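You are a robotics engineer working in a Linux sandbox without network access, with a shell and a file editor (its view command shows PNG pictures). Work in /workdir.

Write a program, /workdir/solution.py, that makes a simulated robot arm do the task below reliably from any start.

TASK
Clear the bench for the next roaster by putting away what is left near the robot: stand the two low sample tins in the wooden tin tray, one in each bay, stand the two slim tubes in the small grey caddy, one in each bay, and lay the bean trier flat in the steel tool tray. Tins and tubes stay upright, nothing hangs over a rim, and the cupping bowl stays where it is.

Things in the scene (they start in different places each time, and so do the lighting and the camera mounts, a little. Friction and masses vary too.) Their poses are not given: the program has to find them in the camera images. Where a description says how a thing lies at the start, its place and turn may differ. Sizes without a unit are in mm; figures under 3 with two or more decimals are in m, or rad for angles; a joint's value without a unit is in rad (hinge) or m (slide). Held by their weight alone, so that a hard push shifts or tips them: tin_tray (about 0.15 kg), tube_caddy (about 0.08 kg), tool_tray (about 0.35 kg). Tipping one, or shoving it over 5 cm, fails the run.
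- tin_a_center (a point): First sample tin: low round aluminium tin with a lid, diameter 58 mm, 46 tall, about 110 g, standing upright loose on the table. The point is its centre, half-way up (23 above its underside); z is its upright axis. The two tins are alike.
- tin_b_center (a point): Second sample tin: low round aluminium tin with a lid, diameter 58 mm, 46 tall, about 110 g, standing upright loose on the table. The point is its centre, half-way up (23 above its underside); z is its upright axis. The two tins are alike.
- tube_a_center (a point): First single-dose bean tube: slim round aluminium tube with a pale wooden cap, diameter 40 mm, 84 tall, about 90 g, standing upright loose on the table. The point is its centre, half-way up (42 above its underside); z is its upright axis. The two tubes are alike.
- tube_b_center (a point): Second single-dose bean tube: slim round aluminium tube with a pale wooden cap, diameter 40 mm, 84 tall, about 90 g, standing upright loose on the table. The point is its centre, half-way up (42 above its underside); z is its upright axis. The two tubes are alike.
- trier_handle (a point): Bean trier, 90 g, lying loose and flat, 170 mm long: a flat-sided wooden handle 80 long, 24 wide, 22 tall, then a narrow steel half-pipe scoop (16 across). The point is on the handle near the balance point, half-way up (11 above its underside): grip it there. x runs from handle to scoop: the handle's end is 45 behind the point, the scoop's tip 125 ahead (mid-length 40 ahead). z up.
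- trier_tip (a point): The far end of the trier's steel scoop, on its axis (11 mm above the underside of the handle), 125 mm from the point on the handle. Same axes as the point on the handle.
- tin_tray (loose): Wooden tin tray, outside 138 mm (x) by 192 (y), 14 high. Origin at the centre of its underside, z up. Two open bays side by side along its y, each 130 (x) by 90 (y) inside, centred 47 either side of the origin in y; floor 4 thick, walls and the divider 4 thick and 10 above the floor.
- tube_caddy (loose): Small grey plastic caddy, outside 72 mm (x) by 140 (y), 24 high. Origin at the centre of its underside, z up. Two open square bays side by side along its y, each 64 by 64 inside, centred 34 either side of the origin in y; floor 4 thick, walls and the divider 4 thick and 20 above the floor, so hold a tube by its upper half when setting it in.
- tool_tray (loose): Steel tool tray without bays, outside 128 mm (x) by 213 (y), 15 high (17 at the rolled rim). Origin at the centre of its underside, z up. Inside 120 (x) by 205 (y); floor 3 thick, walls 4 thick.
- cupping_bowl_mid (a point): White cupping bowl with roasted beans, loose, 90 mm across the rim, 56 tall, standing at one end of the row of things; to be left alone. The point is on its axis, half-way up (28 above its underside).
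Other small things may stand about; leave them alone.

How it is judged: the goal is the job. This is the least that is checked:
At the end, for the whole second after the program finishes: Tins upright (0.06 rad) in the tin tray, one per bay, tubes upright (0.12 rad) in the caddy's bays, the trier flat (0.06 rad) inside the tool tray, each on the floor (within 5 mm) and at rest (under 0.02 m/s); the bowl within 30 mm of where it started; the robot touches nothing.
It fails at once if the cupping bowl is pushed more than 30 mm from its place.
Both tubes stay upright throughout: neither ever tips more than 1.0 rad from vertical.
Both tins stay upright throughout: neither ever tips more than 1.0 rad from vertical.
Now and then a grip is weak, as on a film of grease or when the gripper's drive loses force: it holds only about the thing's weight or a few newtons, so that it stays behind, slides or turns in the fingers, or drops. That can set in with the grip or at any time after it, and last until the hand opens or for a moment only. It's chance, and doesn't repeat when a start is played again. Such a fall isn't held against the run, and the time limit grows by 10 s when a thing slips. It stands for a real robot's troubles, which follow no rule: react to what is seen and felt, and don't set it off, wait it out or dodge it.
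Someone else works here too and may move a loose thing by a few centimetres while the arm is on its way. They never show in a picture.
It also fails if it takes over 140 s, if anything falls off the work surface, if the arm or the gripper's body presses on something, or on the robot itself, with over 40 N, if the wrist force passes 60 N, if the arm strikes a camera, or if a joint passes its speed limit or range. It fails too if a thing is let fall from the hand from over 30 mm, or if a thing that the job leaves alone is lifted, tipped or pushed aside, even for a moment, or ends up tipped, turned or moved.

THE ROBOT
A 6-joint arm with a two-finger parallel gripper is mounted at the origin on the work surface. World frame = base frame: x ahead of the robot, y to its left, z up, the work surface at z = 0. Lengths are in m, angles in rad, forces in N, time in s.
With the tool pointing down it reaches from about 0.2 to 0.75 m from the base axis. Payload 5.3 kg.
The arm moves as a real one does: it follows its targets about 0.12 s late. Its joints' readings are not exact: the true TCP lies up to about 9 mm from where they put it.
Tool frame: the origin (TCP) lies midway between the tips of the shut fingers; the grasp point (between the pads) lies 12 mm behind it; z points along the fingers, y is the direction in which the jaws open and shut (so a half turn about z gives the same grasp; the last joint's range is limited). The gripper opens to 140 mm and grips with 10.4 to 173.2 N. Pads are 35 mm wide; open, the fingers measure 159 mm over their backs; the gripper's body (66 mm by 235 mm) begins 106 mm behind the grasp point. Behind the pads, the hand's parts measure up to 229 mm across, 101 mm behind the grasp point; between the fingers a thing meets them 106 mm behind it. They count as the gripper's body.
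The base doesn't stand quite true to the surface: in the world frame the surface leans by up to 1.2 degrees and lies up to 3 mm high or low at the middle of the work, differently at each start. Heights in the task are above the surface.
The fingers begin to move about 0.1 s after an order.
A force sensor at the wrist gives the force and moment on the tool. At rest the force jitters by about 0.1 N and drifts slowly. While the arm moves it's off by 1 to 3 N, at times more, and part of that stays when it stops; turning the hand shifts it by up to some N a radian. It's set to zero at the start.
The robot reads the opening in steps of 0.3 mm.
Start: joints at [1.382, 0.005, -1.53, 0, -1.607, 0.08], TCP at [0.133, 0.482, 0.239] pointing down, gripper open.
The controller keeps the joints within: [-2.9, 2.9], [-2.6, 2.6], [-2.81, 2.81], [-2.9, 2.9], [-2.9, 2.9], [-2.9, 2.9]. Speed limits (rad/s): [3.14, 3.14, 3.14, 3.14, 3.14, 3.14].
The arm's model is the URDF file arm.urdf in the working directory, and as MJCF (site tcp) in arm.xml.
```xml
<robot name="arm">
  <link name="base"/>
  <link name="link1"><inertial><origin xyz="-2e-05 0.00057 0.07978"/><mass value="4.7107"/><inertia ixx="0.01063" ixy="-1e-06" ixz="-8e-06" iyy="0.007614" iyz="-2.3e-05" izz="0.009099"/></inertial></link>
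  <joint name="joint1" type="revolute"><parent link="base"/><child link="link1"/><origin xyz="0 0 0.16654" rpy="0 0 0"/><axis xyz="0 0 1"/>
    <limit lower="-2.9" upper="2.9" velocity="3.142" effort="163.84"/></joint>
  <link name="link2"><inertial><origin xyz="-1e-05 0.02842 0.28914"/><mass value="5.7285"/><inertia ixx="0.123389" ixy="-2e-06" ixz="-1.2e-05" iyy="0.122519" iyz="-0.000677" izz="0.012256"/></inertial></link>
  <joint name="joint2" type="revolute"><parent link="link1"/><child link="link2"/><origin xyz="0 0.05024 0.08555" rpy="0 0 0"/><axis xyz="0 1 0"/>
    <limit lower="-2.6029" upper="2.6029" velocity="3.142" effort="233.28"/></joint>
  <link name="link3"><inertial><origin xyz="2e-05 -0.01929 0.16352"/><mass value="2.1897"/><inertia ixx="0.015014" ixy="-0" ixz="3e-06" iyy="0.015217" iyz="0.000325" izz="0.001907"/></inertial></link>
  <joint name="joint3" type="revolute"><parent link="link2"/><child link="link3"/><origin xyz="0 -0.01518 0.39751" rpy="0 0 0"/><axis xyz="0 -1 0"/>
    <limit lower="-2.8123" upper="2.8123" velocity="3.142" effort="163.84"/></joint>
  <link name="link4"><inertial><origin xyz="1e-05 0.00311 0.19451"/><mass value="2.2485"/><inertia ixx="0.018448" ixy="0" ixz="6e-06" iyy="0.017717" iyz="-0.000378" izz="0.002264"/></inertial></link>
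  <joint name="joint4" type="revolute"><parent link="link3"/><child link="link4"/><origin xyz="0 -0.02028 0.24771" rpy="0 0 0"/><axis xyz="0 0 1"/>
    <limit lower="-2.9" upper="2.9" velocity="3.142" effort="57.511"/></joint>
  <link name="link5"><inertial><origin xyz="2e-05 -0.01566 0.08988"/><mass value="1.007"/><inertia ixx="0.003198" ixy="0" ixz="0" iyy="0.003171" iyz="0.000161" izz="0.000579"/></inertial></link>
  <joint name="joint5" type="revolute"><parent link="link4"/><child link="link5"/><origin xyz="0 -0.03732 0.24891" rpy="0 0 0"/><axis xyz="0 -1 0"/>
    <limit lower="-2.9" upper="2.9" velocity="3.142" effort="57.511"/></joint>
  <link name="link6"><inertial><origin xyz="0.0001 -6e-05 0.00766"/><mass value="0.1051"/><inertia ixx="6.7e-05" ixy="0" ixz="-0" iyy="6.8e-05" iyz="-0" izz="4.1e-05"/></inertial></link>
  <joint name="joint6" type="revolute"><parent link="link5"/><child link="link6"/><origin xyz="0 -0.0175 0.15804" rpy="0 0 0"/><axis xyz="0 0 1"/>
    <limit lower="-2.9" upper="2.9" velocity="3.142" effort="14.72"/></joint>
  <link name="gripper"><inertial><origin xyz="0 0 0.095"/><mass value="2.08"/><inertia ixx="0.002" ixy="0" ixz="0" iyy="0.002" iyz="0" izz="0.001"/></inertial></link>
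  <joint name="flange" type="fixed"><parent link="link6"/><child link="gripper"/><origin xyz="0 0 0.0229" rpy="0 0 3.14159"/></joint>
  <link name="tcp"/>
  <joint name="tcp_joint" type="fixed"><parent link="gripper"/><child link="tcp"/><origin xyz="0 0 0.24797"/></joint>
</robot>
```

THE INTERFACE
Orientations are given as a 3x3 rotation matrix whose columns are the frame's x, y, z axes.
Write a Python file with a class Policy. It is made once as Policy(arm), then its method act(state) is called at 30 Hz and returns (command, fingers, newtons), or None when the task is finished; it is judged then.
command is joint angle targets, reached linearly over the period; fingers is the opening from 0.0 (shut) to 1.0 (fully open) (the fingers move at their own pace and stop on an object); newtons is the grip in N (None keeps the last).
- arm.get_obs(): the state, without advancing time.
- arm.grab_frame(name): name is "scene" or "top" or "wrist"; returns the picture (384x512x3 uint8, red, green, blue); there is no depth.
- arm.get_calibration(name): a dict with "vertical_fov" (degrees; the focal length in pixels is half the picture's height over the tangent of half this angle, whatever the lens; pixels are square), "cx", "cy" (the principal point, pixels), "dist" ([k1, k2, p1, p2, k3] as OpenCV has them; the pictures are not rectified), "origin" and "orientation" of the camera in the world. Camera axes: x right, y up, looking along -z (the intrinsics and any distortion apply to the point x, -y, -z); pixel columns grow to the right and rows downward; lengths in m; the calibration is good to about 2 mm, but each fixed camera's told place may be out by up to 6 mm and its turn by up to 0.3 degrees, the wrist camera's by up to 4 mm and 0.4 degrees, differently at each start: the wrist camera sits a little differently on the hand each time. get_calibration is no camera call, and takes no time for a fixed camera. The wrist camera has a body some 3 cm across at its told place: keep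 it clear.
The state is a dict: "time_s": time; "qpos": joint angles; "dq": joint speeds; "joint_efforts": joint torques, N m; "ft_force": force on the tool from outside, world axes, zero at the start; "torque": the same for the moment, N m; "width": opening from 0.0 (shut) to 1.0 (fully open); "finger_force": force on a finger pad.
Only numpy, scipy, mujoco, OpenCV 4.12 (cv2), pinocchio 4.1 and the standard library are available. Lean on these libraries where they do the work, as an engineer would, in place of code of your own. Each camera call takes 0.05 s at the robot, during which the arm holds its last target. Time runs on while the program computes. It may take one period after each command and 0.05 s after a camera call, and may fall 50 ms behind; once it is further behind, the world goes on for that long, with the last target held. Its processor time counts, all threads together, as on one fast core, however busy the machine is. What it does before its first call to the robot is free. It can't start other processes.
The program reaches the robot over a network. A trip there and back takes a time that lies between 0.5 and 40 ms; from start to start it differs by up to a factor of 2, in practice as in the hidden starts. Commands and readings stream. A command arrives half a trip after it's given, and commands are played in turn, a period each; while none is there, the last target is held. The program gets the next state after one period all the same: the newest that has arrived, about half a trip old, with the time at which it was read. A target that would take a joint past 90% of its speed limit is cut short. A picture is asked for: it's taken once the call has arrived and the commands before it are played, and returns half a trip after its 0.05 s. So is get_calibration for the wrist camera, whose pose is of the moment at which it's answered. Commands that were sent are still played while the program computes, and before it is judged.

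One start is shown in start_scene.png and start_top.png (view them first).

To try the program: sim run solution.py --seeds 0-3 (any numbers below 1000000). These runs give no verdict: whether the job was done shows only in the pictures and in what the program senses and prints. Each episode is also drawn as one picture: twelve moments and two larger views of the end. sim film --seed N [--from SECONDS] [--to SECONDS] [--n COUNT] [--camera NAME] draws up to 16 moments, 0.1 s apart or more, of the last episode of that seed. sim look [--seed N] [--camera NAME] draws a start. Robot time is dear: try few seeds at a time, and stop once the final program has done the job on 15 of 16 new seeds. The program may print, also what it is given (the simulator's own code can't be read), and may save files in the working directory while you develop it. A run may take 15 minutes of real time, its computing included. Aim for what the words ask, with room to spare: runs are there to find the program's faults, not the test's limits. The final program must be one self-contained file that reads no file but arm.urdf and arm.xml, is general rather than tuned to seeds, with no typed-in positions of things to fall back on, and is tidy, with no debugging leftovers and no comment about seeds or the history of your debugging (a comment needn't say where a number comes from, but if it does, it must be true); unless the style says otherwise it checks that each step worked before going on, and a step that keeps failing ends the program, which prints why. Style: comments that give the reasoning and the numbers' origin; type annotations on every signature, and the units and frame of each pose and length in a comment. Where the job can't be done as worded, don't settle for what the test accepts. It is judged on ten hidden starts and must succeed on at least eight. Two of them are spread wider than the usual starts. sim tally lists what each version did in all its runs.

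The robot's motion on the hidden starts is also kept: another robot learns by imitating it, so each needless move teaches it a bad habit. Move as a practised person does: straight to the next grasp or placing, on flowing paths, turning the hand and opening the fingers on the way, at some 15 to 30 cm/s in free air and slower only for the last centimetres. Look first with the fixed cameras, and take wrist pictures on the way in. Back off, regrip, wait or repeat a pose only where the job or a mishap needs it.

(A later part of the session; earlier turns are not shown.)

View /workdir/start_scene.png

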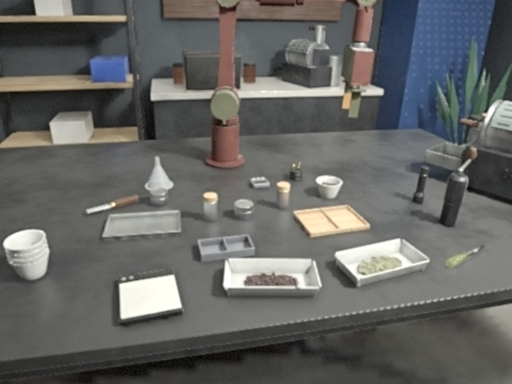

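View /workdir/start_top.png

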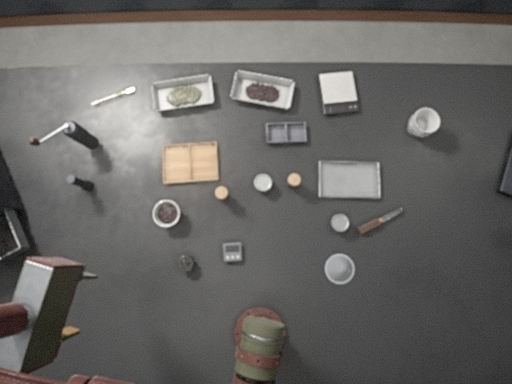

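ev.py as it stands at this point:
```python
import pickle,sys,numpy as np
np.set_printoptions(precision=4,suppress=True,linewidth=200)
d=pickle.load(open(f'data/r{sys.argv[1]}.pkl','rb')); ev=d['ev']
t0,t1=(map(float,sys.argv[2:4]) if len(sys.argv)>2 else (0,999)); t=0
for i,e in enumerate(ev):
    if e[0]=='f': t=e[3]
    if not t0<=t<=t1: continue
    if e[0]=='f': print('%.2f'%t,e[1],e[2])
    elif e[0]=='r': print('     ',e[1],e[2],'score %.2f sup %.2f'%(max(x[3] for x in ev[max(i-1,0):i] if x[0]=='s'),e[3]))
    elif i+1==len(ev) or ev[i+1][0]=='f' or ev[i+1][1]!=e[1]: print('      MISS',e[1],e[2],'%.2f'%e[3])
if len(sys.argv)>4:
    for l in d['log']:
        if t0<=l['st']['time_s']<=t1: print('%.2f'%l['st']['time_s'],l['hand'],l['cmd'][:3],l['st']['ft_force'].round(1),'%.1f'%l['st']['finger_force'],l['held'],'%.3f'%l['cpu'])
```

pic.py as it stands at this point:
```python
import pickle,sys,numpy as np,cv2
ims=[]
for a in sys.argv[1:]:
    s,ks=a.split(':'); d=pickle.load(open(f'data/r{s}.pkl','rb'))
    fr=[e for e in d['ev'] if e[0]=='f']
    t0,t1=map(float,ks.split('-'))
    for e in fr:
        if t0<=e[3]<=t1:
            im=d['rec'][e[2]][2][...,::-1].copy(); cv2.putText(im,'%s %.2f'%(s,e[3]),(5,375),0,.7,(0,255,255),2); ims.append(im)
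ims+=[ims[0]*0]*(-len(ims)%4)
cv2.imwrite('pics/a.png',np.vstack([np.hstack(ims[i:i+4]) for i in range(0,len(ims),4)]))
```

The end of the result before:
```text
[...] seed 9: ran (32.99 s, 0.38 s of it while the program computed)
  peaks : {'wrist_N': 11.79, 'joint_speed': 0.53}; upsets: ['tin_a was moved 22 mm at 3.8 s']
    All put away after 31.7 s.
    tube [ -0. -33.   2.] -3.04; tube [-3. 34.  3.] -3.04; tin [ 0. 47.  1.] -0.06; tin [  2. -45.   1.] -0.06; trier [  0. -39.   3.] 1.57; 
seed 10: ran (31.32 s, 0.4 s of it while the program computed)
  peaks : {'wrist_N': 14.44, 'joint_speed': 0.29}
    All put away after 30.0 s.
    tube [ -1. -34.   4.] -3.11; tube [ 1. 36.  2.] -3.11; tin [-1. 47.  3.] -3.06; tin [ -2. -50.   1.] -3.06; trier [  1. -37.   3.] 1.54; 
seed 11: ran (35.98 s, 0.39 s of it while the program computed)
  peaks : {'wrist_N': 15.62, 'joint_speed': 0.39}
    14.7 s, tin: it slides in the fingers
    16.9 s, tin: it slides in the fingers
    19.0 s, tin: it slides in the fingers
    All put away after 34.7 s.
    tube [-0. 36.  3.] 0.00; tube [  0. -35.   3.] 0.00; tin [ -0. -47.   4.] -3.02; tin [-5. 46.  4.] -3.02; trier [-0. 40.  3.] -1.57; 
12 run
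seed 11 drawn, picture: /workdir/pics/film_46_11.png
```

```bash
cd /workdir; python ev.py 8 0 9.5| tail -n +13; echo; python ev.py 4 13 18; echo; python ev.py 11 13.5 17; echo; python ev.py 5 18.5 21; python ev.py 6 9 30 | grep -B1 -e tube -e caddy; python ev.py 3 19.2 22 x | cut -c1-130; python pic.py 8:5-6.5 4:14-15.2 11:14-15 5:19-20.5 
```

View /workdir/pics/a.png

```text
2.40 wrist 5
      MISS tube [0.4572 0.1504 0.005  0.    ] 0.18
2.78 wrist 7
      tube [ 0.4648  0.1218  0.0053 -0.    ] score 0.95 sup 1.00
      tin [ 0.4717  0.056   0.0053 -0.    ] score 1.01 sup 1.00
4.37 wrist 9
      tube [0.4614 0.1216 0.0212 1.5107] score 0.13 sup 0.76
5.82 wrist 11
      tube [ 0.58   -0.1853  0.0783  1.2883] score -0.04 sup 0.90
      MISS caddy [ 0.6423 -0.3124  0.0052  3.0766] 0.41
6.20 wrist 13
      tube [ 0.6133 -0.2692  0.0722  1.2248] score 0.30 sup 0.79
      caddy [ 0.6443 -0.3171  0.005   3.0752] score 0.72 sup 0.35
7.86 wrist 15
      tube [ 0.6234 -0.2181  0.0045  0.    ] score 0.65 sup 0.88
7.86 wrist 17
      tube [ 0.6237 -0.2178  0.0053  0.    ] score 0.80 sup 0.91
      MISS tin [ 0.5526 -0.1988  0.0053  0.    ] 0.36
8.68 wrist 19
      tube [ 0.6206 -0.2182  0.0196  1.1973] score 0.09 sup 0.83
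9.03 wrist 21
      tube [ 0.6249 -0.2643  0.0635  1.2013] score 0.09 sup 0.76
      caddy [ 0.6447 -0.3165  0.0048  3.0855] score 0.66 sup 0.34

13.33 wrist 29
      MISS tin [ 0.5581 -0.1962  0.0072  0.    ] 0.52
13.72 wrist 31
      tin [ 0.5087 -0.217   0.0074 -0.    ] score 0.94 sup 1.00
15.11 wrist 33
      tin [ 0.5005 -0.2138  0.0101 -0.1644] score 0.86 sup 0.69
15.39 wrist 35
      tin [ 0.5029 -0.2171  0.0048  0.    ] score 0.97 sup 0.60
15.64 wrist 37
      tin [ 0.5089 -0.2054  0.0056  0.    ] score 0.93 sup 0.46
17.10 wrist 39
      tin [ 0.4998 -0.2016  0.0064 -0.1645] score 0.68 sup 0.46
17.38 wrist 41
      tin [ 0.504  -0.1994  0.0052  0.    ] score 0.97 sup 0.58
17.63 wrist 43
      tin [ 0.5086 -0.1922  0.007  -0.    ] score 0.97 sup 0.98

14.67 wrist 33
      tin [ 0.3924 -0.1525  0.0066  0.569 ] score 0.90 sup 0.48
14.95 wrist 35
      tin [ 0.3902 -0.1585  0.0067 -0.    ] score 0.86 sup 0.54
15.40 wrist 37
      tin [ 0.3933 -0.1411  0.0024  0.    ] score 0.97 sup 1.00
16.92 wrist 39
      tin [ 0.385  -0.1399  0.0042  0.2547] score 0.94 sup 0.65

18.80 wrist 41
      tin [0.5752 0.0242 0.0048 0.    ] score 0.87 sup 0.41
19.38 wrist 43
      MISS tin [0.5752 0.0362 0.0047 0.    ] 0.58
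19.97 wrist 45
      MISS tin [0.5772 0.0382 0.0047 0.    ] 0.52
16.28 wrist 39
      tube [0.5083 0.0964 0.0052 0.    ] score 0.94 sup 1.00
16.67 wrist 41
      tube [0.509  0.0967 0.0058 0.    ] score 0.96 sup 0.95
18.05 wrist 43
      tube [0.5067 0.0976 0.0266 1.1976] score 0.45 sup 0.90
19.54 wrist 45
      tube [ 0.5619 -0.2277  0.1259  1.1999] score 0.19 sup 0.97
      caddy [ 0.5762 -0.3204  0.0069  0.0822] score 0.58 sup 0.87
20.09 wrist 47
      tube [ 0.5773 -0.3402  0.1093  1.1987] score 0.13 sup 0.93
      caddy [ 0.5768 -0.336   0.0074  0.084 ] score 0.97 sup 0.97
      tube [ 0.5736 -0.2903  0.0099  0.    ] score 0.88 sup 0.97
21.61 wrist 49
      tube [ 0.5799 -0.3708  0.0102  0.    ] score 0.83 sup 0.91
19.85 wrist 43
      tube [0.4976 0.1421 0.0034 0.    ] score 0.88 sup 0.84
19.85 wrist 45
      tube [0.4976 0.142  0.0033 0.    ] score 0.91 sup 0.88
21.38 wrist 47
      tube [0.4957 0.1417 0.0027 0.    ] score 0.87 sup 0.84
21.38 wrist 49
      tube [0.4995 0.1415 0.0039 0.    ] score 0.90 sup 0.50
19.22 [ 0.501   0.1434  0.0484  0.0453 -0.0008  0.056 ] [0.5006 0.1437 0.0478] [ 0.1 -1.3 -0.4] 0.0 None 0.000
19.25 [ 0.501   0.1434  0.0483  0.0454 -0.0008  0.0474] [0.5006 0.1437 0.0478] [ 0.2 -1.4 -0. ] 0.0 None 0.000
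19.28 [ 0.5009  0.1434  0.0483  0.0456 -0.0008  0.0395] [0.5006 0.1437 0.048 ] [-0.3 -6.1  2. ] 29.0 tube 0.005
19.32 [ 0.5009  0.1435  0.0483  0.0455 -0.0008  0.0395] [0.5006 0.1437 0.0488] [-0.2 -1.2  0.9] 25.0 tube 0.000
19.35 [ 0.5009  0.1435  0.0483  0.0455 -0.0008  0.0395] [0.5006 0.1437 0.0503] [-0.2 -1.4  0.8] 25.0 tube 0.000
19.38 [ 0.5009  0.1435  0.0483  0.0455 -0.0008  0.0395] [0.5006 0.1437 0.0528] [ 0.  -1.4  0.9] 25.0 tube 0.000
19.42 [ 0.5009  0.1435  0.0483  0.0455 -0.0008  0.0395] [0.5006 0.1437 0.0563] [ 0.1 -1.5  0.9] 25.0 tube 0.000
19.45 [ 0.5009  0.1435  0.0483  0.0455 -0.0008  0.0395] [0.5006 0.1437 0.0608] [ 0.1 -1.5  0.9] 25.0 tube 0.000
19.48 [ 0.5009  0.1435  0.0483  0.0455 -0.0008  0.0395] [0.5006 0.1437 0.0663] [ 0.7 -1.2  0.6] 25.0 tube 0.001
19.52 [0.5001 0.1432 0.0485 0.0455 0.0014 0.0395] [0.5006 0.1437 0.0728] [ 1.5 -1.4 -3.9] 25.0 tube 0.000
19.55 [0.4986 0.1426 0.05   0.0455 0.0055 0.0395] [0.5006 0.1437 0.0803] [ 1.4 -0.9 -5.3] 25.0 tube 0.002
19.58 [0.4975 0.1422 0.0532 0.0455 0.0088 0.0395] [0.5006 0.1438 0.0885] [-0.5 -1.  -4.8] 25.0 tube 0.000
19.62 [0.4971 0.142  0.0582 0.0455 0.0103 0.0395] [0.5006 0.1437 0.0579] [-0.3 -1.8 -3.8] 11.4 tube 0.000
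19.65 [0.4973 0.1421 0.0643 0.0455 0.0103 0.0395] [0.5006 0.1437 0.0572] [-0.8 -0.8  0.3] 9.4 tube 0.000
19.68 [0.4988 0.1426 0.0689 0.0455 0.0067 0.0398] [0.5006 0.1437 0.0689] [ 5.5  1.  13.8] 8.9 None 0.003
19.72 [0.4992 0.1428 0.0678 0.0455 0.0056 0.0398] [0.5006 0.1437 0.0689] [ 0.7 -0.7 -2.7] 8.8 None 0.000
19.75 [0.4995 0.143  0.0665 0.0455 0.0041 0.0398] [0.5006 0.1437 0.0689] [-0.  -1.2 -5.9] 8.8 None 0.000
19.78 [0.4997 0.143  0.0666 0.0455 0.0036 0.0398] [0.5006 0.1437 0.0689] [ 2.5 -1.2  0.9] 8.8 None 0.000
19.82 [0.4996 0.143  0.0665 0.0455 0.0039 0.0431] [0.5006 0.1437 0.0689] [-0.5 -2.3 -0.6] 1.1 None 0.001
19.85 [0.4997 0.143  0.0665 0.0455 0.0037 0.0497] [0.5004 0.1436 0.0689] [ 0.6 -0.6  0.3] 0.0 None 0.179
19.98 [0.4997 0.143  0.0665 0.0454 0.0038 0.0649] [0.4997 0.1432 0.0689] [-0.3 -0.8 -0.8] 0.0 None 0.000
20.02 [0.4997 0.143  0.0665 0.0455 0.0037 0.0655] [0.499  0.1428 0.0682] [ 0.7 -0.5 -0.2] 0.0 None 0.000
20.05 [0.4998 0.143  0.0667 0.0455 0.0033 0.0659] [0.4982 0.1424 0.0666] [ 0.5 -0.5 -0.7] 0.0 None 0.000
20.08 [0.4999 0.1431 0.0672 0.0455 0.0024 0.0659] [0.4977 0.1421 0.064 ] [-0.1 -0.8 -1.1] 0.0 None 0.000
20.12 [0.5001 0.1431 0.0679 0.0455 0.0011 0.0659] [0.4976 0.142  0.0606] [ 2.  -0.9  0.3] 0.0 None 0.002
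20.15 [0.4996 0.143  0.068  0.0455 0.001  0.0659] [0.4976 0.142  0.0572] [-0.9 -1.7  1.5] 0.0 None 0.001
20.18 [0.4991 0.1428 0.0669 0.0455 0.0006 0.0659] [0.4976 0.142  0.0542] [-0.1 -1.9  0.8] 0.0 None 0.000
20.22 [ 0.4989  0.1427  0.065   0.0455 -0.0002  0.0659] [0.4976 0.142  0.0517] [-0.1 -0.7 -1.1] 0.0 None 0.000
20.25 [ 0.4988  0.1427  0.0629  0.0455 -0.0016  0.0659] [0.4976 0.142  0.0498] [ 0.  -1.9 -0.4] 0.0 None 0.001
20.28 [ 0.4989  0.1427  0.0608  0.0455 -0.0033  0.0659] [0.4976 0.142  0.0485] [-0.4 -1.3 -1.3] 0.0 None 0.002
20.32 [ 0.4991  0.1428  0.0589  0.0455 -0.005   0.0659] [0.4976 0.142  0.0477] [-1.  -0.4 -0.9] 0.0 None 0.002
20.35 [ 0.4992  0.1428  0.057   0.0455 -0.0062  0.0659] [0.4976 0.142  0.0474] [-0.4 -0.7 -1. ] 0.0 None 0.000
20.38 [ 0.4992  0.1428  0.0552  0.0455 -0.0066  0.0659] [0.4976 0.142  0.0474] [ 0.  -1.9 -1.5] 0.0 None 0.000
20.42 [ 0.4991  0.1428  0.0536  0.0455 -0.0066  0.0659] [0.4976 0.142  0.0474] [-0.  -1.6 -1.5] 0.0 None 0.000
20.45 [ 0.4989  0.1427  0.0524  0.0455 -0.0061  0.0659] [0.4976 0.142  0.0474] [-0.1 -1.5 -1.1] 0.0 None 0.000
20.48 [ 0.4987  0.1426  0.0515  0.0455 -0.0056  0.0659] [0.4976 0.142  0.0474] [-0.  -1.2 -0.6] 0.0 None 0.000
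20.52 [ 0.4986  0.1426  0.0509  0.0455 -0.0052  0.0659] [0.4976 0.142  0.0474] [ 0.  -1.4 -0.4] 0.0 None 0.002
20.55 [ 0.4985  0.1426  0.0504  0.0455 -0.0047  0.0659] [0.4976 0.142  0.0474] [ 0.4 -1.4 -0.2] 0.0 None 0.002
20.58 [ 0.4984  0.1425  0.05    0.0455 -0.0042  0.0659] [0.4976 0.142  0.0474] [ 0.4 -1.1 -0.4] 0.0 None 0.000
20.62 [ 0.4983  0.1425  0.0496  0.0455 -0.0037  0.0659] [0.4976 0.142  0.0474] [ 0.4 -1.1 -0.4] 0.0 None 0.000
20.65 [ 0.4983  0.1425  0.0493  0.0455 -0.0033  0.0659] [0.4976 0.142  0.0474] [ 0.3 -1.2 -0.5] 0.0 None 0.000
20.68 [ 0.4982  0.1424  0.049   0.0455 -0.0028  0.0659] [0.4976 0.142  0.0474] [-0.  -1.5 -0.4] 0.0 None 0.000
20.72 [ 0.4981  0.1424  0.0488  0.0455 -0.0024  0.0659] [0.4976 0.142  0.0474] [-0.4 -1.3 -0.4] 0.0 None 0.000
20.75 [ 0.498   0.1424  0.0485  0.0455 -0.002   0.0659] [0.4976 0.142  0.0474] [-0.1 -1.4 -0.1] 0.0 None 0.000
20.78 [ 0.4979  0.1423  0.0483  0.0455 -0.0016  0.0659] [0.4976 0.142  0.0474] [-0.1 -1.4 -0.3] 0.0 None 0.002
20.82 [ 0.4978  0.1423  0.0481  0.046  -0.0013  0.0626] [0.4976 0.142  0.0474] [ 0.1 -1.3 -0.3] 0.0 None 0.000
20.85 [ 0.4978  0.1423  0.048   0.0462 -0.0011  0.056 ] [0.4976 0.142  0.0474] [ 0.2 -1.3 -0.2] 0.0 None 0.001
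20.88 [ 0.4977  0.1423  0.0479  0.0462 -0.0009  0.0474] [0.4976 0.142  0.0474] [ 0.2 -1.  -0.3] 0.0 None 0.000
20.92 [ 0.4977  0.1422  0.0478  0.0462 -0.0007  0.0395] [0.4976 0.142  0.0477] [-0.5 -1.5  2.6] 28.7 tube 0.008
20.95 [ 0.4977  0.1423  0.0478  0.0462 -0.0007  0.0395] [0.4976 0.142  0.0484] [-0.1 -1.7  3.1] 25.0 tube 0.000
20.98 [ 0.4977  0.1423  0.0478  0.0462 -0.0007  0.0395] [0.4976 0.142  0.0499] [-0.1 -1.5  3. ] 25.0 tube 0.001
21.02 [ 0.4977  0.1422  0.0478  0.0462 -0.0007  0.0395] [0.4976 0.142  0.0524] [-0.2 -1.4  2.8] 25.0 tube 0.000
21.05 [ 0.4977  0.1422  0.0478  0.0462 -0.0007  0.0395] [0.4976 0.142  0.0559] [-0.  -1.6  2.9] 25.0 tube 0.000
21.08 [ 0.4977  0.1422  0.0478  0.0462 -0.0007  0.0395] [0.4976 0.142  0.0604] [-0.2 -1.5  3. ] 25.0 tube 0.000
21.12 [ 0.4977  0.1423  0.0478  0.0462 -0.0007  0.0395] [0.4976 0.142  0.0659] [ 1.1 -0.4  1.1] 18.6 tube 0.001
21.15 [0.4969 0.142  0.0481 0.0462 0.0015 0.0398] [0.4976 0.142  0.0479] [ 0.9 -0.9 -2.8] 7.3 tube 0.002
21.18 [0.4955 0.1414 0.0496 0.0462 0.0055 0.0398] [0.4976 0.142  0.0478] [ 0.2 -0.8 -2.8] 5.7 tube 0.000
21.22 [0.4953 0.1413 0.0512 0.0467 0.0065 0.0398] [0.4976 0.142  0.0512] [-0.3 -1.1  6.8] 5.3 None 0.000
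21.25 [0.4949 0.1412 0.0509 0.0468 0.0073 0.0398] [0.4976 0.142  0.0512] [-4.4 -2.4 -2.9] 5.3 None 0.000
21.28 [0.4954 0.1414 0.051  0.0468 0.0062 0.0398] [0.4976 0.142  0.0512] [ 0.3 -1.1  1.1] 5.2 None 0.001
21.32 [0.4958 0.1415 0.0509 0.0468 0.0053 0.0398] [0.4976 0.142  0.0512] [ 0.2 -0.7 -0.9] 5.2 None 0.000
21.35 [0.4961 0.1417 0.0509 0.0468 0.0045 0.0431] [0.4976 0.142  0.0512] [ 0.1 -0.8 -0.8] 0.0 None 0.002
21.38 [0.4964 0.1418 0.0509 0.0468 0.0038 0.0501] [0.4978 0.142  0.0512] [ 0.3 -1.2  0.2] 0.0 None 0.211
21.52 [0.4971 0.142  0.0509 0.0468 0.0021 0.0652] [0.4983 0.1418 0.051 ] [ 0.2 -1.4 -0.6] 0.0 None 0.001
21.56 [0.4972 0.1421 0.0509 0.0468 0.0018 0.0655] [0.4988 0.1417 0.0503] [ 0.2 -1.  -0.1] 0.0 None 0.002
21.59 [0.4973 0.1421 0.0509 0.0468 0.0016 0.0659] [0.4993 0.1415 0.0493] [-0.1 -1.3 -0.2] 0.0 None 0.000
21.62 [0.4975 0.1422 0.0509 0.0467 0.0012 0.0659] [0.4995 0.1415 0.0484] [-0.2 -0.9 -0.2] 0.0 None 0.000
21.66 [0.4978 0.1423 0.0509 0.0466 0.0005 0.0659] [0.4995 0.1415 0.0476] [-0.4 -1.3 -0.1] 0.0 None 0.000
21.69 [ 0.4983  0.1424  0.0509  0.0466 -0.0006  0.0659] [0.4995 0.1415 0.0474] [ 0.  -1.   0.2] 0.0 None 0.000
21.73 [ 0.499   0.1425  0.0509  0.0464 -0.002   0.0659] [0.4995 0.1415 0.0474] [ 0.4 -1.3  0.5] 0.0 None 0.001
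21.76 [ 0.4996  0.1425  0.0507  0.0463 -0.0032  0.0659] [0.4995 0.1415 0.0474] [ 0.8 -1.   0.3] 0.0 None 0.000
21.79 [ 0.5001  0.1425  0.0505  0.0461 -0.0039  0.0659] [0.4995 0.1415 0.0474] [ 0.6 -1.1 -0. ] 0.0 None 0.000
21.82 [ 0.5003  0.1424  0.0502  0.046  -0.0042  0.0659] [0.4995 0.1415 0.0474] [ 0.3 -1.5 -0. ] 0.0 None 0.000
21.86 [ 0.5004  0.1424  0.05    0.0459 -0.0042  0.0659] [0.4995 0.1415 0.0474] [ 0.6 -1.  -0.1] 0.0 None 0.000
21.89 [ 0.5005  0.1423  0.0498  0.0458 -0.004   0.0659] [0.4995 0.1415 0.0474] [ 0.5 -1.1 -0.2] 0.0 None 0.001
21.93 [ 0.5005  0.1423  0.0496  0.0457 -0.0037  0.0659] [0.4995 0.1415 0.0474] [ 0.1 -0.8 -0.1] 0.0 None 0.002
21.96 [ 0.5004  0.1422  0.0494  0.0456 -0.0034  0.0659] [0.4995 0.1415 0.0474] [ 0.  -0.9 -0.2] 0.0 None 0.000
21.99 [ 0.5004  0.1421  0.0492  0.0455 -0.0031  0.0659] [0.4995 0.1415 0.0474] [ 0.1 -0.8 -0.5] 0.0 None 0.001
```

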